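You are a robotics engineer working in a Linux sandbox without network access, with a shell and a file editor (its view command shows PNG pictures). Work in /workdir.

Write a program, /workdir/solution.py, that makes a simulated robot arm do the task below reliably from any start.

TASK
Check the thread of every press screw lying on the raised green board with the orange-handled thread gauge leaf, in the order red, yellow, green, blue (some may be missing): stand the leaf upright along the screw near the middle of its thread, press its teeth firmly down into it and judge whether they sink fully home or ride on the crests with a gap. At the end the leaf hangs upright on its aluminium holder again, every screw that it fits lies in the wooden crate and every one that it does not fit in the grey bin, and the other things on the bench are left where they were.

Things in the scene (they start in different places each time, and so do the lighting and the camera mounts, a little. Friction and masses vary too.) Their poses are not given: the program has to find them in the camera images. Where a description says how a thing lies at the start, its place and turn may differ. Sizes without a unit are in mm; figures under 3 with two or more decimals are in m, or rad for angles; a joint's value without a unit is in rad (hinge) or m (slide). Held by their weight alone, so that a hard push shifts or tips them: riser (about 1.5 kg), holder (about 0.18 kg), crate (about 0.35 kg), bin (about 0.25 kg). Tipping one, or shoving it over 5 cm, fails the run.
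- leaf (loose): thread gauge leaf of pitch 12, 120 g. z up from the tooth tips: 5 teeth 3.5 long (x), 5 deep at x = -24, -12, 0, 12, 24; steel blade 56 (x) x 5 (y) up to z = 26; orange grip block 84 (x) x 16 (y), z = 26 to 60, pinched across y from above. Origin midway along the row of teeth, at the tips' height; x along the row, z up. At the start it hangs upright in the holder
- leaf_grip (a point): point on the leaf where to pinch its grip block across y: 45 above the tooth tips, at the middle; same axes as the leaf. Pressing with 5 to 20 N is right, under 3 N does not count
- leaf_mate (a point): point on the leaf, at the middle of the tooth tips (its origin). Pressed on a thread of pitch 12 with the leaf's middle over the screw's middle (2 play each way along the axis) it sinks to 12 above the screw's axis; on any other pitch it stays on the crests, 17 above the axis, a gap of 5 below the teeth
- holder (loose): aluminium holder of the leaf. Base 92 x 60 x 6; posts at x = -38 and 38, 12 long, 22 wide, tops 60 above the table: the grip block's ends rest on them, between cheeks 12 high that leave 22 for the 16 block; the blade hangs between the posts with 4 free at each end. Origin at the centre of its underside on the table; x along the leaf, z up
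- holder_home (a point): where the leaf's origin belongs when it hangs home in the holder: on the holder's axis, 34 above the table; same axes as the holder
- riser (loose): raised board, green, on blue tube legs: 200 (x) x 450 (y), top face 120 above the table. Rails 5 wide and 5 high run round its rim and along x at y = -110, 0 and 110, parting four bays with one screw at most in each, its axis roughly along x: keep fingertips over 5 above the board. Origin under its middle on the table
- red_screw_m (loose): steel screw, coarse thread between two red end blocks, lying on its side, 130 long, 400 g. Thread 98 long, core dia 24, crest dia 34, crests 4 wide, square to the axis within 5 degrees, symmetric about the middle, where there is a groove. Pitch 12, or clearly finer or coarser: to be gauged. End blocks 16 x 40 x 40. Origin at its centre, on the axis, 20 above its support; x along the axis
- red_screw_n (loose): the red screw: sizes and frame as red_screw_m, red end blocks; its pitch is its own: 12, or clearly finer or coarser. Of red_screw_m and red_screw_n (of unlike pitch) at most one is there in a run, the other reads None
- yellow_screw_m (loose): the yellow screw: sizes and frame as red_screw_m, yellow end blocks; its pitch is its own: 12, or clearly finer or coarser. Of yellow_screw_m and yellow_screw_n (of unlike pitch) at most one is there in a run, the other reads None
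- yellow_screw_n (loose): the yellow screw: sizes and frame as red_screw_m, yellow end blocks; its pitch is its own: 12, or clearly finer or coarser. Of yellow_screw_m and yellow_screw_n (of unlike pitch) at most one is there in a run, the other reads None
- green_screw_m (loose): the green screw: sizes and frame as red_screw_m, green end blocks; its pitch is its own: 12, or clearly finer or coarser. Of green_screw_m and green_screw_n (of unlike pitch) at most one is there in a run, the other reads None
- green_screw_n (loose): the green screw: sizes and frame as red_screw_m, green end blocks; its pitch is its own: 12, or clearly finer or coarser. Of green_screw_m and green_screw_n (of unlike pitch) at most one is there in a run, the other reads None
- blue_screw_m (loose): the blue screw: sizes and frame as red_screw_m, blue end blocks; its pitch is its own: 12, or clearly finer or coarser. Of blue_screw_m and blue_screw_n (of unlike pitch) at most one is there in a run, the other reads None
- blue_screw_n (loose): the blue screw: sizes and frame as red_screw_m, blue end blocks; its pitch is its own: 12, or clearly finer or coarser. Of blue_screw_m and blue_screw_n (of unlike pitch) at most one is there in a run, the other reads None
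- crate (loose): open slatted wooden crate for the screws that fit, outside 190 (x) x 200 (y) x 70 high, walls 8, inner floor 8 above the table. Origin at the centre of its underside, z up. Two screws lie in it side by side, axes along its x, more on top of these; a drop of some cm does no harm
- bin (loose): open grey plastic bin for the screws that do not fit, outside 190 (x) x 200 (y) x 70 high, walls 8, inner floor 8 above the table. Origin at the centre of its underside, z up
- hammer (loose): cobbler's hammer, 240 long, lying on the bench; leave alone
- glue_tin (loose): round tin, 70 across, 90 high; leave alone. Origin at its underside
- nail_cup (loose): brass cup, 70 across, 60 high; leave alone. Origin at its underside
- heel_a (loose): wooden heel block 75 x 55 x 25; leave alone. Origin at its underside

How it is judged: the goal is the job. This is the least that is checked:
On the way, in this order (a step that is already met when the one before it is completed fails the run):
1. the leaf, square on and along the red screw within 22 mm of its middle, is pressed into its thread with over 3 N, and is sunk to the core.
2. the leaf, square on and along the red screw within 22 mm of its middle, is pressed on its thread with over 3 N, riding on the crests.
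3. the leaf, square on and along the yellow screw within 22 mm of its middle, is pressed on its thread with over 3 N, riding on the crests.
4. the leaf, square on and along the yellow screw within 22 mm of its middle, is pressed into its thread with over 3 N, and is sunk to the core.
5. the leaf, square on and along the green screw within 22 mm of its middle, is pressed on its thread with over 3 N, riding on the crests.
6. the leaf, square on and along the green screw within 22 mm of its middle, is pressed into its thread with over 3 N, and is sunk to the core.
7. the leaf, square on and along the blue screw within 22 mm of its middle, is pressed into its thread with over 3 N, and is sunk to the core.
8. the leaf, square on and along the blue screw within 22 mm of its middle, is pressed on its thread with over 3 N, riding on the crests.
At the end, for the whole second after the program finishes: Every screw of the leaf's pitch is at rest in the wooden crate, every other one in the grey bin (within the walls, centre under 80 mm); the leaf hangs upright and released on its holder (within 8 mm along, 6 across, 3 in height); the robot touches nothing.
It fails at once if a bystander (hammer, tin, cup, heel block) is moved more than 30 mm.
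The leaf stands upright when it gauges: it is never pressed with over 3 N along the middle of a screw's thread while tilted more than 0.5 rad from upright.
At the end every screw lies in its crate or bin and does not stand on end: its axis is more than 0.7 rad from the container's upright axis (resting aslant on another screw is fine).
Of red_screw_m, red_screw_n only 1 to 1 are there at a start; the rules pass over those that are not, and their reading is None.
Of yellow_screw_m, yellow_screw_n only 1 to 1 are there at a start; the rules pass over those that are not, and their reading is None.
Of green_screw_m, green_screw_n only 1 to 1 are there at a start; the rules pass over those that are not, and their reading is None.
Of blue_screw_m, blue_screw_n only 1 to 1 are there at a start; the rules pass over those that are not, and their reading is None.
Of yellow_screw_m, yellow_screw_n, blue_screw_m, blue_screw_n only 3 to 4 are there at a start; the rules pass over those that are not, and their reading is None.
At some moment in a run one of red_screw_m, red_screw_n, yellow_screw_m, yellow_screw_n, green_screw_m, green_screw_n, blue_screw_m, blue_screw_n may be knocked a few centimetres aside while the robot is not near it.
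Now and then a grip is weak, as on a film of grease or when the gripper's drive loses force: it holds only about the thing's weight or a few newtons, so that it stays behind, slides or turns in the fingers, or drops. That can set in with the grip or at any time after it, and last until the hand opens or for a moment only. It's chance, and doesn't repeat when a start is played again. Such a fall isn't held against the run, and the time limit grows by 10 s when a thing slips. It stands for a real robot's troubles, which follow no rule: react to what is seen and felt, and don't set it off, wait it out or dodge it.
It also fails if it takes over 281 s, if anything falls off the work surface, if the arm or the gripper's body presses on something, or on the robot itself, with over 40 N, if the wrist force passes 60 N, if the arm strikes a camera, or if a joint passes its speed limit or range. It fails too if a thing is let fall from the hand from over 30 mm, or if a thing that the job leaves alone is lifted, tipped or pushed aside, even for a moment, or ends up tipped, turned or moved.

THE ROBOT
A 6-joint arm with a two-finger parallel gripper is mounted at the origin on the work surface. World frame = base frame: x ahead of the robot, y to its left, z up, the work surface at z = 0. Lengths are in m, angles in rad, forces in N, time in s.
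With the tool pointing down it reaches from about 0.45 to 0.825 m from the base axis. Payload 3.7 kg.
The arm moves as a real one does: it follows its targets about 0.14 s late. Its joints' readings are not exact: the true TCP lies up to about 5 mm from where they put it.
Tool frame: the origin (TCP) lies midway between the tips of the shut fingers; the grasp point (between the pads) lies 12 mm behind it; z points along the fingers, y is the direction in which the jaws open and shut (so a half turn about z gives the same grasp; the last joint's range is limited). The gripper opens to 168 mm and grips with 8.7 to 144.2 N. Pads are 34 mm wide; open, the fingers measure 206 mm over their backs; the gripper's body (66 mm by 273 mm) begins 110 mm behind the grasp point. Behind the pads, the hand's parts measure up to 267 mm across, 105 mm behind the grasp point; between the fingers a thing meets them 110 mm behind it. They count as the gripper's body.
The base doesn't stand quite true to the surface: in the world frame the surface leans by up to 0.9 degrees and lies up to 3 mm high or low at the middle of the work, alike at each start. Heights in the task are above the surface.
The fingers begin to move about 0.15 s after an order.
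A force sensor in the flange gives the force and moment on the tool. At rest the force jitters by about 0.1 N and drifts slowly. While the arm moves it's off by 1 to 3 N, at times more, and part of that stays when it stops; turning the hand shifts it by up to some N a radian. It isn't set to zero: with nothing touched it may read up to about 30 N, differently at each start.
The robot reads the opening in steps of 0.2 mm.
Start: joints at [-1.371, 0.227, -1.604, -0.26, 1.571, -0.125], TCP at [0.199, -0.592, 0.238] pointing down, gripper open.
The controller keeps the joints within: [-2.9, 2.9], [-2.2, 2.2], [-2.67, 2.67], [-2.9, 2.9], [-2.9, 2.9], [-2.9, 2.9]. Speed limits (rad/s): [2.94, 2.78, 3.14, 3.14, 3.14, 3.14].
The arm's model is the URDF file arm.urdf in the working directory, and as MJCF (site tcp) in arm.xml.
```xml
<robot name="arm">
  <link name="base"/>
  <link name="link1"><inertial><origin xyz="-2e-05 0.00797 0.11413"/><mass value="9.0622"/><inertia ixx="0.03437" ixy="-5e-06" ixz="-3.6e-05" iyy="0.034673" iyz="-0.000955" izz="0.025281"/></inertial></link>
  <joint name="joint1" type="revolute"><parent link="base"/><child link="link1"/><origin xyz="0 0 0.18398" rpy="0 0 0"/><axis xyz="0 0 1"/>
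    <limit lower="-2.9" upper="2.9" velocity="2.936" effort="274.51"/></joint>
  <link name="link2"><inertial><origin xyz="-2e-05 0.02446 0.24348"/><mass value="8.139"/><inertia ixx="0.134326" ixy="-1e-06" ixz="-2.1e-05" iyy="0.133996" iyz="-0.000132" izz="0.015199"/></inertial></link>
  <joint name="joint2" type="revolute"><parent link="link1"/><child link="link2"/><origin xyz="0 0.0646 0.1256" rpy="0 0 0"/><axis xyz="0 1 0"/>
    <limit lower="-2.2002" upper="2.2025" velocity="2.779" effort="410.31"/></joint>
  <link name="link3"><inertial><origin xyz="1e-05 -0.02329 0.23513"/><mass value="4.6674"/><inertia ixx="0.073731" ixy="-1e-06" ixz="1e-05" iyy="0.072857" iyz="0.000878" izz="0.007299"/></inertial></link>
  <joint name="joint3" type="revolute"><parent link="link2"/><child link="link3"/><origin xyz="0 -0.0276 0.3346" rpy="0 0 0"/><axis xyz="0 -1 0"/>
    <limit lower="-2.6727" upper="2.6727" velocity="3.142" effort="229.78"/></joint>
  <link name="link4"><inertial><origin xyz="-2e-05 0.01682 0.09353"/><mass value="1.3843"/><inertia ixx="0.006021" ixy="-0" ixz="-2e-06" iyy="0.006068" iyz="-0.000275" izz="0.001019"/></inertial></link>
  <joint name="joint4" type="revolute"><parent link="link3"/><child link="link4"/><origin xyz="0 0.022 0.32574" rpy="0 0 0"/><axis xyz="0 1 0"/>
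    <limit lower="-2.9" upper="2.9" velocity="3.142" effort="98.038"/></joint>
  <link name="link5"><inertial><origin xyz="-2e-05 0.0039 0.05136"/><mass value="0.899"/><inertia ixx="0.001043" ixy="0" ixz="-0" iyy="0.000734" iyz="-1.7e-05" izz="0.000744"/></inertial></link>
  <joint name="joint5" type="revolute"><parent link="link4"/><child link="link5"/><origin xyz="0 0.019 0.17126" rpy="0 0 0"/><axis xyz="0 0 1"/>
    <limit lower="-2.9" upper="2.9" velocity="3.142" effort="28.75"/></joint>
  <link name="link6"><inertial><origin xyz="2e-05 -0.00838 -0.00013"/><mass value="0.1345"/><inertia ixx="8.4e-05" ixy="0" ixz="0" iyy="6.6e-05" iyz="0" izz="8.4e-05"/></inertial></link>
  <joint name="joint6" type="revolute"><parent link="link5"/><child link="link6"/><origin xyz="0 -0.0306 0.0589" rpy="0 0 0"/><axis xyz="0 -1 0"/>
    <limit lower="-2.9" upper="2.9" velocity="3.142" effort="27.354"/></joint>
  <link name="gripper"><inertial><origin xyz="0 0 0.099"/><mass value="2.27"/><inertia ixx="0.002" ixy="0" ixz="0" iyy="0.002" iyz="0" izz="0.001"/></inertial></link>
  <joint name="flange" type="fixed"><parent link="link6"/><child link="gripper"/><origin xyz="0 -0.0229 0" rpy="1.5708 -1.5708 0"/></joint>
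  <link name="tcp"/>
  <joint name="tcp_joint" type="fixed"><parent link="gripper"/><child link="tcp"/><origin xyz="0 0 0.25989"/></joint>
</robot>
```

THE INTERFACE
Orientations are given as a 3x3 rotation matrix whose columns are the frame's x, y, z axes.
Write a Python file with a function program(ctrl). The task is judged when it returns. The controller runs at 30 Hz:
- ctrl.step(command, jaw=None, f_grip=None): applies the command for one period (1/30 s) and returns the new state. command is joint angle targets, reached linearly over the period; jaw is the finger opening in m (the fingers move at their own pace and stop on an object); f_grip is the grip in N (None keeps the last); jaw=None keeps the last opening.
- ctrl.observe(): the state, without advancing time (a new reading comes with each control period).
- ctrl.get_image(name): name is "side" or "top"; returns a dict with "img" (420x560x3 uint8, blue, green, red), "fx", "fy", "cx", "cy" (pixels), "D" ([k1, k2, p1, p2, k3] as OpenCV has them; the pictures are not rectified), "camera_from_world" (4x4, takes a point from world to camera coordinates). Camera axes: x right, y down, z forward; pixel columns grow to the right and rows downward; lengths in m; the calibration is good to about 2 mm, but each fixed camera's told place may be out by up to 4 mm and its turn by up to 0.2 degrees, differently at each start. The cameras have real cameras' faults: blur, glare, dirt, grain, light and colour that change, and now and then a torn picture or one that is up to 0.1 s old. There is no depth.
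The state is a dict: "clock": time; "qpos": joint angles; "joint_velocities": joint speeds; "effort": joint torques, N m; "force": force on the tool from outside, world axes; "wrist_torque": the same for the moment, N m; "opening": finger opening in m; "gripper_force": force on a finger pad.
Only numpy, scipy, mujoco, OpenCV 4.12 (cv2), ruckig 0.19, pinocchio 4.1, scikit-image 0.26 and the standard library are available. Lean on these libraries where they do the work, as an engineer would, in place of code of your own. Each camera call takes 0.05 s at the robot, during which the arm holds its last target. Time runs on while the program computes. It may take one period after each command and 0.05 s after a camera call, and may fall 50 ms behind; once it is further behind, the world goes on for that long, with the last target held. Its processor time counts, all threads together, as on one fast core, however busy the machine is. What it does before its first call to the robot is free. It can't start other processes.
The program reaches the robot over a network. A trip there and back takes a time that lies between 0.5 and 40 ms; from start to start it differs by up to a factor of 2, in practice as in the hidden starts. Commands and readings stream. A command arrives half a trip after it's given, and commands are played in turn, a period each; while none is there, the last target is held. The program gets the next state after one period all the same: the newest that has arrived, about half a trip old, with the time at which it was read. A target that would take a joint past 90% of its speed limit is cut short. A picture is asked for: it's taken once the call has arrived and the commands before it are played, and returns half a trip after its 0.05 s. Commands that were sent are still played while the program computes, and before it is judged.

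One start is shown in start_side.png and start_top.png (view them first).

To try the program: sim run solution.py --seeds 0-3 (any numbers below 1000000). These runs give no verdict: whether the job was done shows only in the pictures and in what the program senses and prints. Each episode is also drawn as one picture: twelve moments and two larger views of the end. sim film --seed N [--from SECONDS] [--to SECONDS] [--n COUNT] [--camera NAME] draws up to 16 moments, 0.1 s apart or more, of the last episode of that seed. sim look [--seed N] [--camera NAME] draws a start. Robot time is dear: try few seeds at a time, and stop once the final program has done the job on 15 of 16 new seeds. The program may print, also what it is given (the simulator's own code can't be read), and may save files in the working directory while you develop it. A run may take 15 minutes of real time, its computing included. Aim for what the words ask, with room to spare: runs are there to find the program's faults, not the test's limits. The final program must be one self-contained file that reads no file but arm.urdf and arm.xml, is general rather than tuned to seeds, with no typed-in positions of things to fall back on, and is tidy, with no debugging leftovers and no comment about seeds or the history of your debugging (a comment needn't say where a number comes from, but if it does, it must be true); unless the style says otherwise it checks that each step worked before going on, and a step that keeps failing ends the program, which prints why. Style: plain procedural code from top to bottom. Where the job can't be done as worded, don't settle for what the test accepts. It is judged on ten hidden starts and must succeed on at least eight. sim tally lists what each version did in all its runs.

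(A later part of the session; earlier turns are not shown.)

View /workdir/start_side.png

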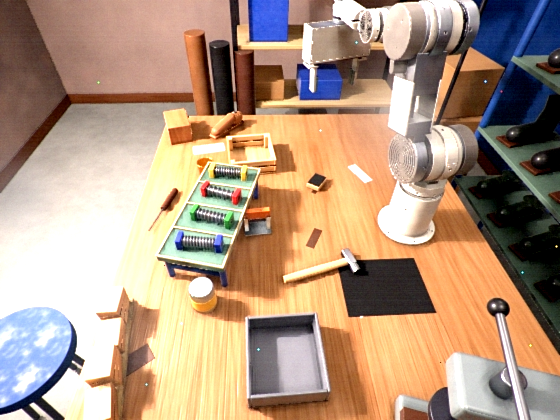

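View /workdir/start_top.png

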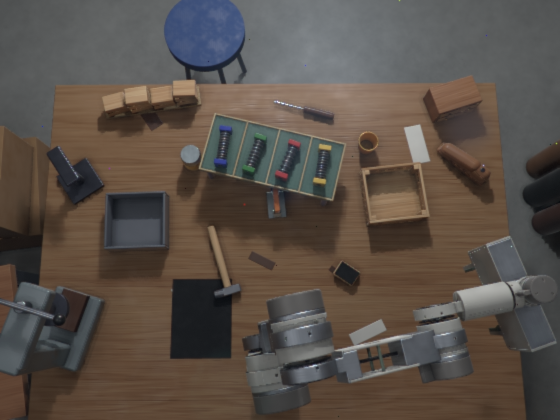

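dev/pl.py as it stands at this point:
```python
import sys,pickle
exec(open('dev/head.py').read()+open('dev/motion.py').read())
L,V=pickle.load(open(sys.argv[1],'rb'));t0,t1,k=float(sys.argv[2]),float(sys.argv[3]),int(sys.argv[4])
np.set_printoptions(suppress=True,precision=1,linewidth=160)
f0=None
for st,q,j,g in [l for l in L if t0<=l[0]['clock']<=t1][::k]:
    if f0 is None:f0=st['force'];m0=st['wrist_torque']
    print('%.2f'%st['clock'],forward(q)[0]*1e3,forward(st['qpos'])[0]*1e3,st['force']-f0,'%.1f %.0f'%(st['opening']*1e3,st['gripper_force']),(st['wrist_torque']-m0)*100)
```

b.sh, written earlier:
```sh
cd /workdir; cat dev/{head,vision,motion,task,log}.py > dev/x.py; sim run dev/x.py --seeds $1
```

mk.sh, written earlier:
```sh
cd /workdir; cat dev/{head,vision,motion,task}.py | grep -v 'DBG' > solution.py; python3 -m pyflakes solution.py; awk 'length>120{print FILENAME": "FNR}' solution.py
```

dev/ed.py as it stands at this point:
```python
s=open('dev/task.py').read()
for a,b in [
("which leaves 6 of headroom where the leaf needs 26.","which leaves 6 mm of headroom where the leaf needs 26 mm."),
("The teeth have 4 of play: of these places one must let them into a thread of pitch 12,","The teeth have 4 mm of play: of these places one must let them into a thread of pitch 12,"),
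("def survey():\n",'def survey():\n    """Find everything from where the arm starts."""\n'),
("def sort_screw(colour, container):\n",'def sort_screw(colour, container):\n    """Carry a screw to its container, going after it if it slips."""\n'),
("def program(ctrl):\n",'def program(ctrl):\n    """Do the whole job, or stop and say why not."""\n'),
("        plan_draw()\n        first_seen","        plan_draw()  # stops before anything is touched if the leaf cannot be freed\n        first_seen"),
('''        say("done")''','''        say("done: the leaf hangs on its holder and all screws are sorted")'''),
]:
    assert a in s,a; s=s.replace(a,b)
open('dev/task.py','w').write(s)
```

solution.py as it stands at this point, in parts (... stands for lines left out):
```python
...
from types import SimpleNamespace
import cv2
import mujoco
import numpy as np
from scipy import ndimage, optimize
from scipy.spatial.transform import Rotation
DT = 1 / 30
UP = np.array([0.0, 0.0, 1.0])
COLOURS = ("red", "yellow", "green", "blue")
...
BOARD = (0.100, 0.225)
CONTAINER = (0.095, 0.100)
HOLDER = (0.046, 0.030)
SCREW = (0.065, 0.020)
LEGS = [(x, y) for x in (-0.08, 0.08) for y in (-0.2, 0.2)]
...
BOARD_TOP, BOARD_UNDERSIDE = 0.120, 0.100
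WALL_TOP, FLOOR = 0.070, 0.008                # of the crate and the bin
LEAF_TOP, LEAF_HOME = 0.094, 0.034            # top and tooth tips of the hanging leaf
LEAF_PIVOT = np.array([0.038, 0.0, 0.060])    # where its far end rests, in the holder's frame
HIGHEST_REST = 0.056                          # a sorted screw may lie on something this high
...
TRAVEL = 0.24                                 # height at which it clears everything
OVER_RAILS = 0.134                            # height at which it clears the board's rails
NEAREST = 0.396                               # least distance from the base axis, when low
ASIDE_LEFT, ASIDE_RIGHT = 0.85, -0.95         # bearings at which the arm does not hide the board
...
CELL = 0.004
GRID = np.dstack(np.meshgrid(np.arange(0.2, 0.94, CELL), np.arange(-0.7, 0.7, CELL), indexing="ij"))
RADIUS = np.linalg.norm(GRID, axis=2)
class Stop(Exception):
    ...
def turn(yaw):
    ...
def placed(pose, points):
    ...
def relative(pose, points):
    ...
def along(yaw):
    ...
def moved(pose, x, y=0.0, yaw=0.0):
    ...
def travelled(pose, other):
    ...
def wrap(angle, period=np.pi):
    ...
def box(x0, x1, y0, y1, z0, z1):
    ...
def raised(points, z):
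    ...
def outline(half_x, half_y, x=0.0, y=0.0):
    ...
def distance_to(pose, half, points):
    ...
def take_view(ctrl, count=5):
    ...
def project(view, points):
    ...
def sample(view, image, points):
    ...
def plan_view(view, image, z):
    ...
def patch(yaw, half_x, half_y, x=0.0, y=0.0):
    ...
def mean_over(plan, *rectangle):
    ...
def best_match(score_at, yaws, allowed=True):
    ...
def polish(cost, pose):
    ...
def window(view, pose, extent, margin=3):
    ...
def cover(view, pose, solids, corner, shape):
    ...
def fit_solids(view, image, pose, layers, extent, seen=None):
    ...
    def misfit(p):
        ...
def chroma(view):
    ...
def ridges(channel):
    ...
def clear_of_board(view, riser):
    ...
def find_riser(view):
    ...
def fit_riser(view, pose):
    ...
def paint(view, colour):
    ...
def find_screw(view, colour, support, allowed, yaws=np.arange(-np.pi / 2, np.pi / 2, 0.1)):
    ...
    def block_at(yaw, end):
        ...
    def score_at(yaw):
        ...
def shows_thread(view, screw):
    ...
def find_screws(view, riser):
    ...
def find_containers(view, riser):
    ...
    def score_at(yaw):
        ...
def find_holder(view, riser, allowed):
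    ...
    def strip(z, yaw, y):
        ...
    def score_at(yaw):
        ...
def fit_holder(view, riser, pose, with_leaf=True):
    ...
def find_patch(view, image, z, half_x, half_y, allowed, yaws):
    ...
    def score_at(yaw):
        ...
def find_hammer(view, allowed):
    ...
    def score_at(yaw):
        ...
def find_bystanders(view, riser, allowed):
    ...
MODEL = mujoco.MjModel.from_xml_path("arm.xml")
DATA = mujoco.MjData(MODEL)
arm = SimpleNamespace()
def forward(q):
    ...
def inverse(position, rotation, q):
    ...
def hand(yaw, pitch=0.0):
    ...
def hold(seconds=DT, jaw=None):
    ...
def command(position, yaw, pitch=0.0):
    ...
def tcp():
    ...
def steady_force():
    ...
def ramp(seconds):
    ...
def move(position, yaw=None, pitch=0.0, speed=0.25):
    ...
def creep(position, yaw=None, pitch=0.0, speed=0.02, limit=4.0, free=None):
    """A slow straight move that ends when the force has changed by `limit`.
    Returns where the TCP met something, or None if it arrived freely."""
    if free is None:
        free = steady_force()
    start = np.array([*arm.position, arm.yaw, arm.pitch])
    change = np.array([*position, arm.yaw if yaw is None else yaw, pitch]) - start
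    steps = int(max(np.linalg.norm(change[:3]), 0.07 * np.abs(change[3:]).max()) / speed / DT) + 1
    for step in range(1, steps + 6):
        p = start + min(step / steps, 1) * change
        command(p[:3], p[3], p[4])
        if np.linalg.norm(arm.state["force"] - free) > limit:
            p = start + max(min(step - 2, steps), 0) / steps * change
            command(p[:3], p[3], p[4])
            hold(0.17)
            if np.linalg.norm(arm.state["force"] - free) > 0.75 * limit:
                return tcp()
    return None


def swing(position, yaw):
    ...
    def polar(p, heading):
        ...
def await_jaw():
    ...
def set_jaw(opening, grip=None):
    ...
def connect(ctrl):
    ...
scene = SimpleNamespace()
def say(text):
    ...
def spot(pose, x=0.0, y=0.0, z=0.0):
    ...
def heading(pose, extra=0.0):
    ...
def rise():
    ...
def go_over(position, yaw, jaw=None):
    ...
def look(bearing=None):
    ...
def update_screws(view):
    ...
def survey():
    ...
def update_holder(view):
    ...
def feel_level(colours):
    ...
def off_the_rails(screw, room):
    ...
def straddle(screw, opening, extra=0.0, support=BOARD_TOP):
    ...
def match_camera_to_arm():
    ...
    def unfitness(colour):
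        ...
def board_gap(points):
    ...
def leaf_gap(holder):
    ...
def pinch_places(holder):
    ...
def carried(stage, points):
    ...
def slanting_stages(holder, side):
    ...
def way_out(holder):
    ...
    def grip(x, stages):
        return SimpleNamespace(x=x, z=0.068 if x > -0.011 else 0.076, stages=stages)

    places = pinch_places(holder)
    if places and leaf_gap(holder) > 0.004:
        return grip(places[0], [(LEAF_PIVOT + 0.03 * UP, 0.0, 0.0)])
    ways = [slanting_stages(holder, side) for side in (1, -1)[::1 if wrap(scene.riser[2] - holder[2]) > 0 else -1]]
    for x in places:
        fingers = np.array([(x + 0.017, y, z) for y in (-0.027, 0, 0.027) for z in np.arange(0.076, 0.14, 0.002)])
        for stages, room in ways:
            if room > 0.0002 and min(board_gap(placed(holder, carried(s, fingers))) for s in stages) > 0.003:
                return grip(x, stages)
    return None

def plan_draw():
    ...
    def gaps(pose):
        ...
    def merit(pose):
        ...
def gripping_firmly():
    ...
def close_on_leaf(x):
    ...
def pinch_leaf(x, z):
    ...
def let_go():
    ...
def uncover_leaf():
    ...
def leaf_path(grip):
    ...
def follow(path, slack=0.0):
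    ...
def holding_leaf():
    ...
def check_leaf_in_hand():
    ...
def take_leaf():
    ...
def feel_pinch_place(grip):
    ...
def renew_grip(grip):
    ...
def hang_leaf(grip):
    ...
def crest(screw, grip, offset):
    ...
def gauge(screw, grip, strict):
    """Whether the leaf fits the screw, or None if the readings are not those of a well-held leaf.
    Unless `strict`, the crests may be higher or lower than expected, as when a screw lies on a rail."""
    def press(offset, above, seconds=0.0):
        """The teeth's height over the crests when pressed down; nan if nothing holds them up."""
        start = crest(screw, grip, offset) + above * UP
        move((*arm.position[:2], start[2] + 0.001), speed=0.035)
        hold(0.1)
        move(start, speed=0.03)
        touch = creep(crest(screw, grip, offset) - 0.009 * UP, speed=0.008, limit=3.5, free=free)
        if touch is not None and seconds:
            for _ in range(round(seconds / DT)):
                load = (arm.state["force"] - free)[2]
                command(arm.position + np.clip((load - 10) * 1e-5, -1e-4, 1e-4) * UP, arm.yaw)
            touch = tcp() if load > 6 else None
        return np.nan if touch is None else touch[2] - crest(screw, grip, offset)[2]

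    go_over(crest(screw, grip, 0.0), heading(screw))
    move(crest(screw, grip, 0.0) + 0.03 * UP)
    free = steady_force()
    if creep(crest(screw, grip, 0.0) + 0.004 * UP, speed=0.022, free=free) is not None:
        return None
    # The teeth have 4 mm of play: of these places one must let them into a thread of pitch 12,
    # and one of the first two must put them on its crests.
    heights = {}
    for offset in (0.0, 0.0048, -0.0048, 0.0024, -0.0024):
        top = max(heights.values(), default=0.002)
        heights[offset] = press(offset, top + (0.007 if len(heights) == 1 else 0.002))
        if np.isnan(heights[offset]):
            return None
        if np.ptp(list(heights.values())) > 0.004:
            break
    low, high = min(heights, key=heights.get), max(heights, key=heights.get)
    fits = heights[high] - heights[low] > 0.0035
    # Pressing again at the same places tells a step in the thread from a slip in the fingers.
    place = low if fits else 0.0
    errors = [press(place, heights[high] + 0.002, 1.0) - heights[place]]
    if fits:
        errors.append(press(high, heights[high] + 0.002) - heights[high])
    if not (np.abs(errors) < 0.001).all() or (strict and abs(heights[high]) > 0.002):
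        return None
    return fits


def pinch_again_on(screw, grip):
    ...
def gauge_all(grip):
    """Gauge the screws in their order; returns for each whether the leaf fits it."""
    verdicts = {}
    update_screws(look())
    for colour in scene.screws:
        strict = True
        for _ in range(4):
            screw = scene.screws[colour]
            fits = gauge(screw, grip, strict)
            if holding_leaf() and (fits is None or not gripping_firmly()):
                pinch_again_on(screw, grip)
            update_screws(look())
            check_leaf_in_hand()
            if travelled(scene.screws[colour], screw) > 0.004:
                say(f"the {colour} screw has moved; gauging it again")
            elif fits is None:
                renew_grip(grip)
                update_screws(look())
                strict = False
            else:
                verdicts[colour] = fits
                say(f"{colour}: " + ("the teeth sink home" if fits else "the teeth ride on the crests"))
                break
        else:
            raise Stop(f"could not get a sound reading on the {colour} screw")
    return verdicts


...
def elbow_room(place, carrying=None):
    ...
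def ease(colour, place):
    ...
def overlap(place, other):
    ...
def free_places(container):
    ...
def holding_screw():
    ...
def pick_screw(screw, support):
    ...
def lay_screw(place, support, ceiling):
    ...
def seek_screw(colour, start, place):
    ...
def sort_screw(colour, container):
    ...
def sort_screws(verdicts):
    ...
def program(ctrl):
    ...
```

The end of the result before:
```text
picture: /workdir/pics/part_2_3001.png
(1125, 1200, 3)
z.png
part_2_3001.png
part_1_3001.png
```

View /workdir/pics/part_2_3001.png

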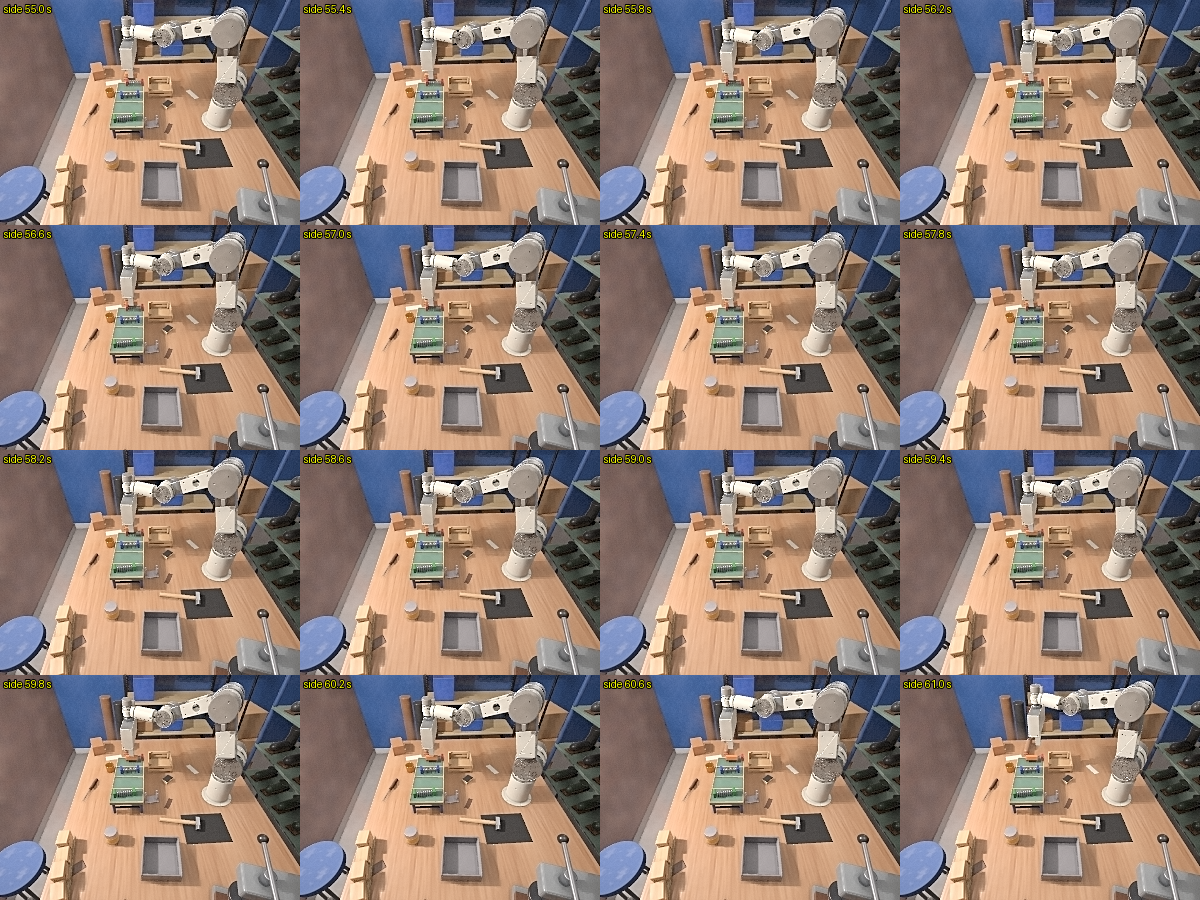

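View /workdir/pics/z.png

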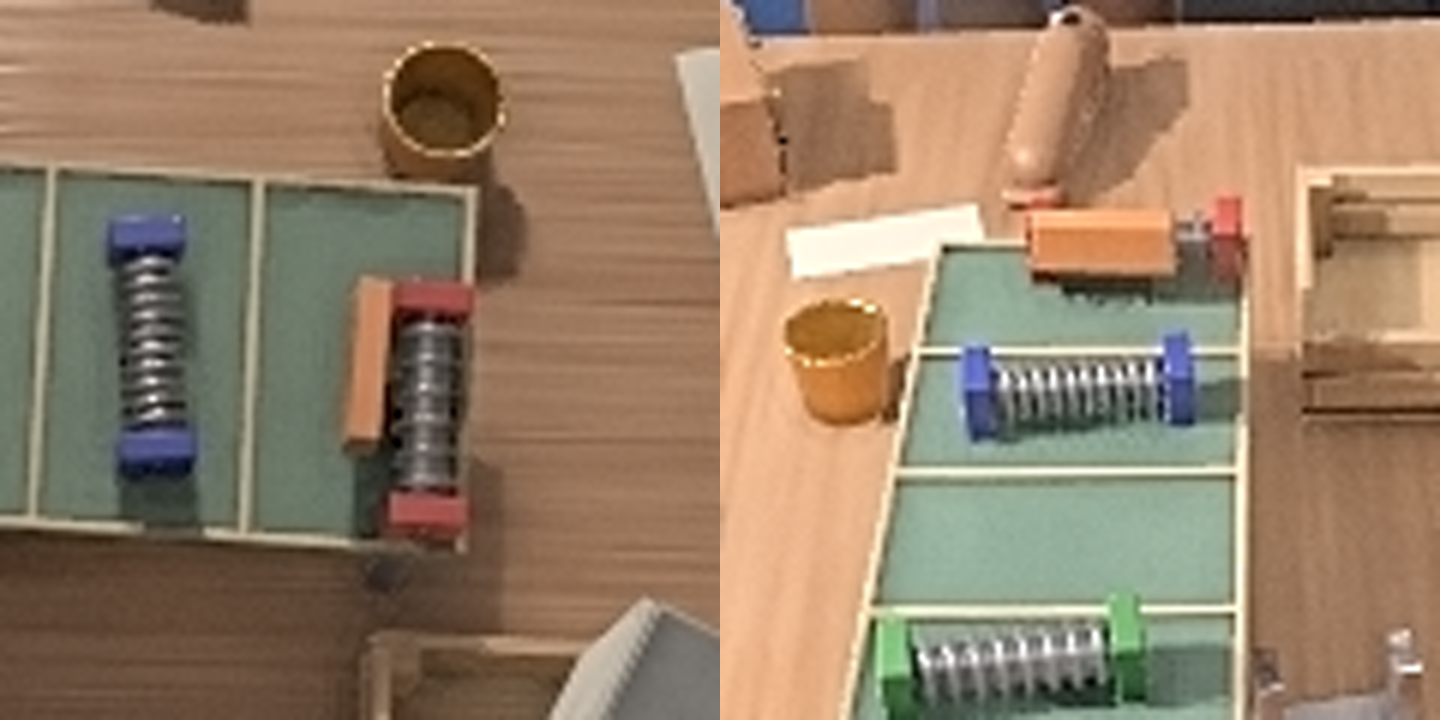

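```bash
cd /workdir; cat > dev/ed.py <<'E'
s=open('dev/task.py').read()
for a,b in [
('''    """Whether the leaf fits the screw, or None if the readings are not those of a well-held leaf.
''','''    """Whether the leaf fits the screw, or None if the readings are not those of a well-held leaf;
    and whether the leaf met the screw at all.
'''),
('''speed=0.022, free=free) is not None:
        return None
''','''speed=0.022, free=free) is not None:
        return None, True
'''),
('''        if np.isnan(heights[offset]):
            return None
''','''        if np.isnan(heights[offset]):
            return None, abs(heights[0.0]) < 0.002 or abs(heights[0.0] + 0.005) < 0.001
'''),
('''        return None
    return fits
''','''        return None, heights[high] > -0.002
    return fits, True
'''),
('''            fits = gauge(screw, grip, strict)
            if holding_leaf() and (fits''','''            fits, on_screw = gauge(screw, grip, strict)
            if on_screw and holding_leaf() and (fits'''),
("and whether the leaf met the screw at all.","and whether the leaf stood on the top of the screw."),
]:
    assert a in s,a; s=s.replace(a,b)
open('dev/task.py','w').write(s)
E
python3 dev/ed.py; bash dev/mk.sh; md5sum solution.py; sim run solution.py --seeds 3001,3005-3007
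```

```text
58eeb27904f3242b0750c2a9b1ddef52  solution.py
seed 3001: ran (165.97 s, 7.41 s of it while the program computed)
  peaks (forces smoothed over 0.04 s; joint_speed as a share of its limit): {'wrist_N': 17.62, 'joint_speed': 0.57}
  printed:
       0.0 s  screws on the board: red, green, blue
      27.5 s  camera and arm differ by [0. 4.] mm
      39.3 s  holder drawn out by 7 mm
      49.8 s  leaf taken
      60.1 s  the red screw has moved; gauging it again
      74.3 s  red: the teeth ride on the crests
      88.0 s  green: the teeth sink home
     103.2 s  blue: the teeth ride on the crests
     116.4 s  leaf hung on its holder
     131.4 s  the red screw is in the bin
     147.2 s  the green screw is in the crate
     162.8 s  the blue screw is in the bin
     164.4 s  done: the leaf hangs on its holder and all screws are sorted
seed 3005: stopped at 301.01 s: out of time (301.01 s, 11.86 s of it while the program computed)
  peaks (forces smoothed over 0.04 s; joint_speed as a share of its limit): {'wrist_N': 17.68, 'joint_speed': 0.59}
  printed:
       0.0 s  screws on the board: red, yellow, green, blue
      30.5 s  camera and arm differ by [ 0.8 10.8] mm
      48.5 s  holder drawn out by 40 mm
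      64.6 s  leaf taken aslant
      82.1 s  the leaf has shifted in the fingers; gripping it afresh
     112.8 s  red: the teeth sink home
     128.6 s  the leaf has shifted in the fingers; gripping it afresh
     159.4 s  yellow: the teeth sink home
     176.0 s  the leaf has shifted in the fingers; gripping it afresh
     208.4 s  green: the teeth ride on the crests
     223.7 s  blue: the teeth ride on the crests
     244.3 s  leaf hung on its holder
     258.4 s  the yellow screw is in the crate
     274.5 s  the blue screw is in the bin
     290.5 s  the green screw is in the bin
seed 3006: ran (219.51 s, 9.39 s of it while the program computed)
  peaks (forces smoothed over 0.04 s; joint_speed as a share of its limit): {'wrist_N': 16.89, 'joint_speed': 0.58}
  printed:
       0.0 s  screws on the board: red, yellow, green, blue
      30.8 s  camera and arm differ by [0.1 6.4] mm
      46.0 s  leaf taken
      65.4 s  the leaf has shifted in the fingers; gripping it afresh
      98.5 s  red: the teeth ride on the crests
     112.0 s  yellow: the teeth sink home
     124.9 s  green: the teeth sink home
     140.4 s  blue: the teeth ride on the crests
     153.7 s  leaf hung on its holder
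     168.5 s  the green screw is in the crate
     184.6 s  the red screw is in the bin
     200.3 s  the yellow screw is in the crate
     216.0 s  the blue screw is in the bin
     217.9 s  done: the leaf hangs on its holder and all screws are sorted
seed 3007: ran (3.77 s, 2.21 s of it while the program computed)
  peaks (forces smoothed over 0.04 s; joint_speed as a share of its limit): {'wrist_N': 0.04, 'joint_speed': 0.0}
  printed:
       0.0 s  screws on the board: red, yellow, green, blue
       0.0 s  stopped: the leaf is not to be seen: its holder must stand right under the board, where the leaf cannot be reached unless the board is moved
seed 3001 drawn, picture: /workdir/pics/film_133_3001.png
seed 3005 drawn, picture: /workdir/pics/film_133_3005.png
seed 3006 drawn, picture: /workdir/pics/film_133_3006.png
4 run
```

```bash
cd /workdir; bash dev/b.sh 3005,3006
```

```text
seed 3005: ran (210.34 s, 10.45 s of it while the program computed)
  peaks (forces smoothed over 0.04 s; joint_speed as a share of its limit): {'wrist_N': 17.81, 'joint_speed': 0.59}
  printed:
       0.0 s  screws on the board: red, yellow, green, blue
       0.0 s  DBG holder [ 0.462 -0.144  0.089] in riser [ 0.009 -0.085] rho -0.34
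      16.1 s  DBG level [-6.722 -6.425  0.685]
      30.4 s  DBG green shifted [  1.926 -10.509] -0.0015894343416444356 [ 14.409 -62.176]
      30.4 s  DBG blue shifted [-11.716 -31.373] -0.00938287358287837 [-27.801 139.571]
      30.4 s  camera and arm differ by [ 0.8 10.7] mm
      35.7 s  DBG level [-6.464 -6.172  0.589]
      48.4 s  holder drawn out by 40 mm
      48.4 s  DBG [ 0.425 -0.128  0.116] goal [ 0.424 -0.127  0.089] gap -0.0125
      64.5 s  leaf taken aslant
      64.5 s  DBG x -0.012 (array([0.04 , 0.   , 0.061]), 0, 0.18000000000000005)
      77.2 s  DBG load [-3.1 -0.1  9.1]
      78.4 s  DBG {0.0: -5.65, 4.8: -0.76} [-0.025  0.027]
      80.6 s  red: the teeth sink home
      90.3 s  DBG load [-2.   1.5  9.1]
      91.5 s  DBG {0.0: -5.62, 4.8: -0.75} [-0.037  0.02 ]
      93.3 s  yellow: the teeth sink home
     106.1 s  DBG load [-1.7  0.2  9.1]
     106.1 s  DBG {0.0: -0.76, 4.8: -0.81, -4.8: -0.92, 2.4: -0.84, -2.4: -1.0} [-0.12]
     108.1 s  green: the teeth ride on the crests
     121.5 s  DBG load [-1.9  0.2  9.3]
     121.5 s  DBG {0.0: -0.8, 4.8: -0.87, -4.8: -0.91, 2.4: -0.94, -2.4: -0.91} [-0.083]
     123.4 s  blue: the teeth ride on the crests
     140.2 s  DBG seat [ 0.524 -0.499 -0.317]
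     143.8 s  leaf hung on its holder
     156.9 s  DBG put [ 0.534 -0.749 18.463]
     157.9 s  the yellow screw is in the crate
     173.1 s  DBG put [ 0.983  0.619 18.423]
     174.1 s  the blue screw is in the bin
     189.1 s  DBG put [ 0.883  0.41  18.528]
     190.1 s  the green screw is in the bin
     204.7 s  DBG put [ 0.542 -0.636 18.64 ]
     205.7 s  the red screw is in the crate
     207.5 s  done: the leaf hangs on its holder and all screws are sorted
    log data/run_140287.pkl {'red': 12.1, 'yellow': 12.0, 'green': 16.3, 'blue': 9.0}
seed 3006: ran (194.83 s, 11.21 s of it while the program computed)
  peaks (forces smoothed over 0.04 s; joint_speed as a share of its limit): {'wrist_N': 35.91, 'joint_speed': 0.58}
  printed:
       0.0 s  screws on the board: red, yellow, green, blue
       0.0 s  DBG holder [ 0.491 -0.003  0.044] in riser [-0.046  0.061] rho -0.07
      16.5 s  DBG level [-6.752 -6.502  0.691]
      30.8 s  DBG red shifted [ 24.52  -20.202] 0.02941772295814203 [ 28.63  146.393]
      30.8 s  DBG blue shifted [ 0.385 -6.644] -0.004207822782248287 [-0.337 49.632]
      30.8 s  camera and arm differ by [-0.1  6.7] mm
      36.2 s  DBG level [-6.814 -6.452  0.735]
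      46.0 s  leaf taken
      46.0 s  DBG x 0.0 (array([0.038, 0.   , 0.09 ]), 0.0, 0.0)
      61.9 s  DBG load [-2.   0.1  8.8]
      61.9 s  DBG {0.0: -0.75, 4.8: -0.84, -4.8: -0.94, 2.4: -0.91, -2.4: -0.85} [-0.113]
      63.9 s  red: the teeth ride on the crests
      74.4 s  DBG load [-2.4  0.4  9.7]
      75.6 s  DBG {0.0: -5.58, 4.8: -0.68} [-0.034  0.011]
      77.6 s  yellow: the teeth sink home
      87.5 s  DBG load [-2.3  1.1  9.4]
      88.7 s  DBG {0.0: -5.67, 4.8: -0.78} [-0.019  0.03 ]
      90.6 s  green: the teeth sink home
     103.8 s  DBG load [-2.6  0.9  9.4]
     103.8 s  DBG {0.0: -0.69, 4.8: -0.73, -4.8: -0.76, 2.4: -0.74, -2.4: -0.78} [-0.067]
     106.1 s  blue: the teeth ride on the crests
     115.4 s  DBG seat [ 0.983 -0.198 -0.374]
     119.4 s  leaf hung on its holder
     126.4 s  the green screw is not in the fingers; looking for it
     127.9 s  DBG seek [ 0.616 -0.235 -0.203] 0.19679756462574005 of 0.17862437665462494
     127.9 s  DBG found [ 0.616 -0.235 -0.203] 0.12
     141.9 s  DBG put [ 0.603  0.4   18.281]
     142.9 s  the green screw is in the crate
     157.9 s  DBG put [ 0.564 -0.669 18.439]
     158.9 s  the red screw is in the bin
     173.4 s  DBG put [ 0.64   0.32  21.206]
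     174.4 s  the yellow screw is in the crate
     189.1 s  DBG put [ 0.7   -0.755 18.535]
     190.1 s  the blue screw is in the bin
     192.1 s  done: the leaf hangs on its holder and all screws are sorted
    log data/run_271204.pkl {'red': 15.9, 'yellow': 12.0, 'green': 12.0, 'blue': 9.0}
seed 3005 drawn, picture: /workdir/pics/film_135_3005.png
seed 3006 drawn, picture: /workdir/pics/film_135_3006.png
2 run
```

```bash
cd /workdir; python3 dev/pl.py data/run_140287.pkl 157.5 175 9 | cut -c1-100; python3 dev/pl.py data/run_140287.pkl 0 31 12 | cut -c1-100
```

```text
157.50 [ 454.3 -519.5   19.8] [ 454.1 -519.2   19.3] [0. 0. 0.] 43.9 0 [0. 0. 0.]
157.80 [ 454.3 -519.5   51.4] [ 453.  -517.5   27.6] [-0.3 -0.3 -3.8] 43.9 0 [8.3 2.2 0.5]
158.10 [ 454.3 -519.5   69.2] [ 455.1 -520.7   63.3] [ 0.5 -0.1 -0.1] 43.9 0 [-1.9 -2.3  2.1]
158.40 [ 454.3 -519.5  162.9] [ 452.7 -517.2  110.4] [ 0.5 -0.8 -3.4] 43.9 0 [ 2.2 -2.5  1.5]
158.70 [ 454.3 -519.5  237.7] [ 455.2 -520.8  219.5] [-0.6  0.3  2.7] 43.9 0 [3.6 0.1 0.7]
159.00 [ 445.8 -515.1  240. ] [ 453.5 -518.9  238.4] [ 2.  -1.9  1.3] 43.9 0 [-11.8 -15.6   1.7]
159.30 [ 364.7 -467.4  240. ] [ 404.3 -490.5  234.4] [ 1.4 -1.1 -0.7] 43.9 0 [-13.4 -19.9  -0.1]
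159.60 [ 304.3 -424.4  240. ] [ 319.9 -436.5  241.5] [-2.8  2.8 -0. ] 43.9 0 [19.  22.  -8.9]
160.57 [ 302.5 -423.   240. ] [ 302.5 -423.   239.9] [-0.5  0.9 -0.2] 43.9 0 [-2.5 -8.9 -8.9]
160.87 [ 323.2 -410.9  240. ] [ 308.4 -419.   239.8] [-2.5 -0.2  0.4] 45.9 0 [-11.8   9.4  -9.4]
161.17 [ 402.7 -350.6  240. ] [ 363.2 -382.7  239.7] [-3.4 -0.7 -0.6] 45.9 0 [-21.6   6.7 -10.7]
161.47 [ 504.8 -223.   240. ] [ 463.6 -283.3  239.7] [-0.4 -1.2 -0.4] 45.9 0 [-21.  -13.5  -8.8]
161.77 [566.  -65.7 240. ] [ 547.1 -129.6  239.6] [ 1.5 -0.2  0.6] 45.9 0 [  3.6 -25.9  -7.3]
162.07 [579.5  42.1 240. ] [576.9   7.8 239.4] [0.3 1.4 1.1] 45.9 0 [ 24.8 -14.1  -6.1]
162.37 [579.7  68.8 240. ] [579.3  66.2 239.5] [-0.7  2.3 -0.9] 45.9 0 [20.3 -4.9 -7.2]
162.67 [579.7  68.8 205.9] [581.8  68.1 233.1] [-0.2 -0.   3.9] 45.9 0 [-3.  -4.9 -6.8]
162.97 [579.7  68.8 163.4] [578.6  68.  169.7] [-0.1  0.1 -2.8] 45.9 0 [-2.4 -4.3 -6.5]
163.27 [579.7  68.8 163.4] [580.6  68.  164.7] [-1.   0.1  0.9] 45.9 0 [-1.9 -5.4 -6.9]
163.57 [579.7  68.8 158.5] [580.4  68.6 163. ] [-0.3  0.5  0.9] 45.9 0 [-2.  -4.7 -6.1]
163.87 [579.7  68.8 151.1] [579.7  68.8 154.1] [-0.7  0.4 -0.4] 45.9 0 [-1.6 -4.4 -5.9]
164.17 [579.7  68.8 143.8] [579.7  68.8 146.8] [-1.2  0.8  0.5] 45.9 0 [-2.9 -3.8 -7.2]
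164.47 [579.7  68.8 136.4] [579.7  68.8 139.5] [-1.   0.7  0.4] 45.9 0 [-2.8 -3.9 -7.2]
164.77 [579.7  68.8 129.1] [579.7  68.8 132.1] [-1.6  0.5  0.3] 45.9 0 [-3.5 -4.4 -7.8]
165.07 [579.7  68.8 127.4] [579.5  68.8 127.1] [-0.6  0.7 -0. ] 45.9 0 [-2.1 -4.1 -5.8]
165.37 [579.7  68.8 127.4] [579.7  68.9 127.2] [-1.   0.5 -0.3] 33.2 35 [-14.8  -1.4  -6. ]
165.67 [582.   70.2 132.5] [579.3  69.3 127.5] [-1.1  0.5 -4.5] 33.2 35 [-3.8  3.9 -5.5]
165.97 [583.4  71.  135.4] [583.5  71.1 135.5] [-1.   0.2 -3.7] 33.2 35 [-0.  -7.7 -8. ]
166.27 [583.4  71.  168.6] [581.4  71.1 141.5] [-0.3  0.7 -8. ] 33.2 35 [-0.7 -5.8 -6. ]
166.57 [583.4  71.  237.2] [584.6  71.1 217.6] [-0.9  0.1 -2. ] 33.2 35 [-1.  -6.3 -5.6]
166.87 [583.4  71.1 240. ] [583.2  71.1 239.8] [-0.2  0.2 -3.4] 33.2 35 [-3.7 -0.5 -4.8]
167.17 [568.2 114.5 240. ] [578.8  84.5 238.8] [ 0.9 -3.8 -3.4] 33.2 35 [-50.4 -25.4  -3.6]
167.47 [502.  235.8 240. ] [535.7 182.  239.1] [ 1.2 -0.4 -2.4] 33.2 35 [ -8.8 -25.9  -2.4]
167.77 [422.7 323.6 240. ] [451.  297.  240.2] [-0.3  1.  -3.7] 33.2 35 [34.5 21.4  2.3]
168.07 [404.5 338.9 239.9] [405.4 339.2 240.7] [-1.   1.1 -3.5] 33.2 35 [19.5 28.7  5.6]
168.37 [404.5 338.9 187.3] [406.8 339.3 223.3] [ 0.2  0.7 -0.3] 33.2 35 [-3.7  4.2  1.9]
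168.67 [404.5 338.9  97.7] [405.4 338.3 129. ] [-0.  -1.2 -4.6] 33.2 35 [-0.3  1.2  1.7]
168.97 [404.5 338.9  87.9] [403.4 337.   85.4] [-0.  -0.4 -4.8] 33.2 35 [-0.9  4.6  2.3]
169.27 [404.5 338.9  84.4] [406.  339.3  89.5] [ 0.7 -0.9 -3. ] 33.2 35 [1.3 3.  2.3]
169.57 [404.5 338.9  76.7] [404.5 338.9  79.8] [ 0.  -0.4 -3.5] 33.2 35 [-2.4  5.2  2. ]
169.87 [404.5 338.9  69. ] [404.5 339.   72.2] [ 0.2 -0.4 -2.8] 33.2 35 [-2.6  3.8  2. ]
170.17 [404.5 338.9  61.3] [404.5 338.9  64.5] [ 0.6 -0.3 -2.9] 33.2 35 [-2.4  3.6  3.8]
170.47 [404.5 338.9  53.5] [404.5 338.9  56.7] [ 0.7 -0.6 -2.8] 33.2 35 [-2.8  4.5  3.5]
170.77 [404.5 338.9  45.8] [404.5 338.9  49. ] [ 0.1 -0.5 -2.6] 33.2 35 [-2.9  3.9  2.7]
171.07 [404.5 338.9  38.1] [404.5 338.9  41.3] [ 0.3 -0.4 -2.6] 33.2 35 [-2.1  4.1  3. ]
171.37 [404.5 338.9  30.3] [404.5 338.9  33.5] [-0.3 -0.4 -2.8] 33.2 35 [-2.5  4.3  2.2]
171.67 [404.5 338.9  22.6] [404.5 338.9  25.8] [ 0.2 -0.1 -2.9] 33.2 35 [-3.1  5.   2.7]
171.97 [404.5 338.9  20.9] [404.2 338.7  20.4] [-0.1 -0.1 -2.9] 33.2 35 [-2.3  3.7  1.7]
172.27 [404.5 338.9  20.1] [404.4 338.8  20.6] [ 0.8 -0.3 -3.2] 33.2 35 [-3.4  5.4  3.5]
172.57 [404.5 338.9  16.5] [404.8 339.   18.4] [ 0.5 -0.3 -3.4] 33.2 35 [-2.8  4.5  2.8]
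172.87 [404.5 338.9  13. ] [404.6 338.9  14.5] [-0.  -0.6 -1.9] 33.2 35 [-6.2  5.   2.4]
173.17 [404.8 339.1  13.8] [405.5 339.6  14.3] [-4.1 -2.9 17.7] 33.2 35 [-80.4 117.9   0.4]
173.47 [405.5 339.5  14.8] [405.2 339.4  14.3] [ 0.4 -0.1 -0.4] 36.5 0 [0.3 3.8 2.8]
173.77 [405.5 339.5  16.2] [405.3 339.4  14.6] [ 0.5 -0.7  0.1] 43.9 0 [0.  3.2 3.3]
174.07 [405.5 339.5  54.6] [404.5 338.9  39.8] [-0.4 -0.7  0.2] 43.9 0 [-0.9  5.1  2.9]
174.37 [405.5 339.5  86.9] [402.7 337.9  58.6] [ 0.8 -0.9 -3.7] 43.9 0 [-1.9  5.7  4.7]
174.67 [405.5 339.5 197.5] [404.8 339.1 147.2] [ 1.6 -0.9 -0.9] 43.9 0 [ 4.  -0.2  3.6]
174.97 [405.5 339.5 240. ] [407.  340.4 235.1] [0.7 0.4 2.8] 43.9 0 [-0.7  5.1  2. ]
3.44 [ 199.4 -591.8  237.6] [ 199.4 -591.8  237.6] [0. 0. 0.] 168.0 0 [0. 0. 0.]
3.84 [ 260.3 -553.9  237.9] [ 223.6 -577.3  236.8] [-2.6 -2.4  0.4] 130.6 0 [-21.2  32.   -0.7]
4.24 [ 418.5 -386.7  239.1] [ 373.1 -449.3  238.4] [ 1.1 -3.4 -0.9] 68.1 0 [-2.2 -7.5  6.5]
4.64 [ 480.5 -246.1  239.9] [ 473.2 -272.3  240.8] [ 1.4 -2.3 -0.1] 6.0 0 [49.8  3.4 19.5]
5.04 [ 483.2 -236.4  236.5] [ 483.1 -237.   240.2] [ 1.  -5.5  1.1] 0.4 0 [14.1 19.1 20.4]
5.44 [ 483.2 -236.4  180. ] [ 481.7 -236.4  186.6] [ 1.  -4.7 -2. ] 0.4 0 [17.5 21.9 21.4]
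5.84 [ 483.2 -236.4  170. ] [ 482.6 -236.7  170.1] [ 0.9 -4.8 -0.6] 0.4 0 [18.  22.8 22.2]
6.24 [ 483.2 -236.4  166.9] [ 483.4 -236.5  169. ] [ 1.2 -4.8  0.4] 0.4 0 [18.4 22.5 21.1]
6.64 [ 483.2 -236.4  162.1] [ 483.2 -236.4  163.6] [ 1.2 -5.2  0. ] 0.4 0 [18.6 21.1 22.3]
7.04 [ 483.2 -236.4  157.4] [ 483.2 -236.4  158.9] [-1.9 -3.3  8.1] 0.4 5 [ 69.  101.3  23.7]
7.44 [ 483.2 -236.4  175.4] [ 482.  -235.7  159.7] [ 1.1 -4.8 -3.1] 0.4 0 [20.6 24.2 22.2]
7.84 [ 518.7 -215.1  179.7] [ 493.9 -230.9  181.3] [-2.1 -5.6 -0.6] 0.4 0 [ 1.8 53.1 20.9]
8.24 [ 620.4 -154.4  179. ] [ 598.  -166.7  177.4] [ 2.4 -4.2 -1.8] 0.4 0 [34.  -7.4 17.1]
8.64 [ 624.9 -151.8  168.9] [ 625.5 -152.4  174.9] [ 1.2 -4.4  1.1] 0.4 0 [14.6 15.5 17.2]
9.04 [ 624.9 -151.8  167.4] [ 624.9 -152.5  169.3] [ 0.4 -4.2  0.8] 0.4 0 [17.3 18.7 17.9]
9.44 [ 624.9 -151.8  162.6] [ 624.9 -151.9  164.1] [-0.1 -4.5  0.1] 0.4 0 [16.7 19.3 16.8]
9.84 [ 624.9 -151.8  157.9] [ 624.9 -151.8  159.4] [ 0.9 -4.2  0.7] 0.4 0 [15.7 20.1 18.7]
10.24 [ 624.9 -151.8  157. ] [ 625.5 -152.   157.5] [-2.6 -3.   8.8] 0.4 4 [ 56.5 109.8  20.6]
10.64 [ 621.8 -147.   178.9] [ 626.2 -152.1  180.7] [ 1.9 -5.1  2.4] 0.4 0 [ 8.3  9.6 18.5]
11.04 [556.1 -46.5 177.8] [579.2 -83.  176.7] [ 0.8 -5.  -0.3] 0.4 0 [15.5 18.5 17.8]
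11.44 [537.8 -18.6 171.2] [539.  -18.3 178.6] [ 0.4 -5.3  0.1] 0.4 0 [18.5 24.1 18.6]
11.84 [537.8 -18.6 167.5] [537.5 -19.1 166.4] [ 0.4 -4.7  0. ] 0.4 0 [16.  18.5 17.3]
12.24 [537.8 -18.6 162.8] [538.  -18.8 164.8] [ 0.6 -4.3  0.5] 0.4 0 [15.5 20.  16.8]
12.64 [537.8 -18.6 158.1] [537.8 -18.6 159.6] [ 0.4 -4.1  0.5] 0.4 0 [16.  19.  17.6]
13.04 [537.8 -18.6 156.5] [538.6 -18.6 157.2] [-2.8 -3.8 11.1] 0.4 5 [ 41.7 122.8  20.6]
13.44 [539.9 -17.  177.5] [538.7 -18.7 177. ] [ 1.  -4.3  2.3] 0.4 0 [14.9 17.4 16.9]
13.84 [626.3  46.3 176.3] [593.5  20.9 178.4] [-0.3 -5.5 -0.1] 0.4 0 [13.4 20.2 16.4]
14.24 [653.   65.8 169.6] [651.3  66.4 171.9] [ 0.9 -4.5  0.3] 0.4 0 [13.  13.5 16.5]
14.64 [653.   65.8 166. ] [652.9  65.4 166.3] [ 0.5 -4.2  0.4] 0.4 0 [15.6 18.1 16.3]
15.04 [653.   65.8 161.2] [653.   65.5 162.7] [ 0.1 -4.8 -0.2] 0.4 0 [15.5 18.8 16. ]
15.44 [653.   65.8 156.5] [653.   65.6 158. ] [ 0.  -4.9  0.5] 0.4 0 [14.3 18.5 15.4]
15.84 [653.   65.8 155. ] [653.7  65.7 155.8] [-2.3 -4.9  9.6] 0.4 5 [  5.2 112.   20.9]
16.24 [653.   65.8 179.1] [654.1  65.8 176.1] [ 1.3 -4.   2.5] 0.4 0 [16.2 11.8 16.6]
16.64 [653.   65.8 239.9] [653.7  65.8 228.8] [ 1.  -4.1  1.5] 0.4 0 [18.5 16.4 14. ]
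17.04 [651.2  57.8 240. ] [652.3  64.4 239. ] [ 1.3 -3.3  0.8] 27.6 0 [25.1 13.8 15.4]
17.44 [637.9   7.9 240. ] [643.3  28.9 238.4] [ 2.4 -4.1  1.9] 89.8 0 [24.9 20.9 23.5]
17.84 [608.8 -67.  240. ] [618.9 -42.9 238.8] [ 4.8 -6.8 -0.2] 152.3 0 [15.5 36.7 41.1]
18.24 [ 579.5 -121.8  240. ] [ 587.1 -108.1  239.2] [ 5.3 -5.5 -0.1] 168.0 0 [-0.4 50.7 56.2]
18.64 [ 569.8 -137.2  240. ] [ 570.6 -135.5  239.3] [ 6.7 -5.8 -0.6] 168.0 0 [-3.8 53.3 60.1]
19.04 [ 569.8 -137.3  190.2] [ 571.6 -137.5  221.9] [ 6.5 -5.9  2.7] 168.0 0 [ 0.6 49.5 57.8]
19.44 [ 569.8 -137.3  164.7] [ 569.2 -136.7  163.9] [ 7.3 -5.6 -0. ] 168.0 0 [-0.8 46.1 57.8]
19.84 [ 569.8 -137.3  160.6] [ 570.5 -137.5  165.2] [ 7.2 -5.6  0.2] 168.0 0 [ 1.5 51.5 58.3]
20.24 [ 569.8 -137.3  150.8] [ 569.8 -137.2  153.8] [ 6.8 -6.1  0.1] 168.0 0 [ 0.2 48.9 58.4]
20.64 [ 569.8 -137.3  141. ] [ 569.8 -137.2  144.1] [ 7.1 -6.   0.9] 168.0 0 [ 0.7 48.7 57.6]
21.04 [ 569.8 -137.3  131.2] [ 569.8 -137.3  134.2] [ 6.2 -5.   0.9] 168.0 0 [ 0.7 49.7 58.7]
21.44 [ 569.8 -137.3  128.7] [ 569.7 -137.3  128.5] [ 7.  -5.   0.4] 168.0 0 [ 0.  48.5 58. ]
21.84 [ 569.8 -137.3  128.7] [ 569.7 -137.3  128.5] [ 7.  -5.6 -1.2] 129.9 25 [-3.3 49.3 57.3]
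22.24 [ 569.8 -137.3  128.7] [ 569.7 -137.3  128.7] [ 6.9 -5.7  0.4] 149.4 0 [ 0.8 49.9 57.5]
22.64 [ 569.8 -137.3  169.7] [ 567.5 -136.4  138.5] [ 7.9 -4.9 -4.1] 150.1 0 [ 3.1 53.1 57.6]
23.04 [ 569.8 -137.3  240. ] [ 571.5 -138.   236.6] [ 6.8 -5.3  3.5] 150.1 0 [ 2.  53.  57.5]
23.44 [ 569.8 -137.3  240. ] [ 569.4 -137.2  238.9] [ 6.1 -5.4 -0.5] 117.8 0 [ 2.4 49.5 57.4]
23.84 [ 569.8 -137.3  240. ] [ 569.4 -137.2  239. ] [ 5.6 -6.5 -0.3] 66.8 0 [11.6 43.1 50.4]
24.24 [ 569.8 -137.3  240. ] [ 569.4 -137.2  239. ] [ 2.7 -5.9 -0.5] 66.1 0 [18.4 27.8 29. ]
24.64 [ 569.8 -137.3  240. ] [ 569.4 -137.2  239. ] [ 0.4 -4.4  0.8] 66.1 0 [16.2 18.6 17.3]
25.04 [ 569.8 -137.3  182.8] [ 571.6 -138.   214.7] [ 1.7 -3.9  2.5] 66.1 0 [15.7 20.3 18. ]
25.44 [ 569.8 -137.3  164.7] [ 569.8 -137.3  164.6] [ 1.  -4.5  0.1] 66.1 0 [16.8 16.6 17.7]
25.84 [ 569.8 -137.3  159.8] [ 570.4 -137.5  164.3] [ 0.5 -4.9  0.4] 66.1 0 [17.1 20.1 17.1]
26.24 [ 569.8 -137.3  150. ] [ 569.8 -137.3  153. ] [ 0.4 -4.   0.2] 66.1 0 [16.7 19.7 17.2]
26.64 [ 569.8 -137.3  140.2] [ 569.8 -137.3  143.2] [ 1.1 -4.   0.4] 66.1 0 [16.5 19.3 17.7]
27.04 [ 569.8 -137.3  130.4] [ 569.8 -137.3  133.4] [ 0.5 -4.7  0.5] 66.1 0 [17.9 18.7 18.5]
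27.44 [ 569.8 -137.3  128.7] [ 569.7 -137.3  128.5] [ 1.2 -4.2  0.6] 65.4 0 [16.2 18.4 17.6]
27.84 [ 569.8 -137.3  128.7] [ 569.8 -137.2  128.5] [ 0.8 -4.1  0.2] 32.9 25 [16.3 21.3 14.7]
28.24 [ 569.8 -137.3  128.7] [ 569.8 -137.2  128.7] [ 0.9 -4.   0.3] 53.8 0 [16.4 19.7 18.1]
28.64 [ 569.8 -137.3  199.1] [ 568.  -136.5  160.4] [-0.4 -4.1 -2.6] 54.0 0 [19.2 17.4 17.2]
29.04 [ 569.6 -137.7  240. ] [ 570.9 -137.6  241.2] [ 1.  -5.   1.5] 54.0 0 [19.6 16.5 18.6]
29.44 [ 524.6 -224.4  240. ] [ 549.3 -179.5  238.1] [ 3.3 -1.3 -1.9] 54.0 0 [46.3 -2.4 17.8]
29.84 [ 379.9 -377.5  240. ] [ 429.  -337.7  239. ] [ 2.7 -5.   0.2] 54.0 0 [-3.  13.9 15.2]
30.24 [ 302.9 -422.8  240. ] [ 310.  -420.1  240.2] [-1.5 -5.2  0. ] 54.0 0 [-0.6 42.3 12.6]
```

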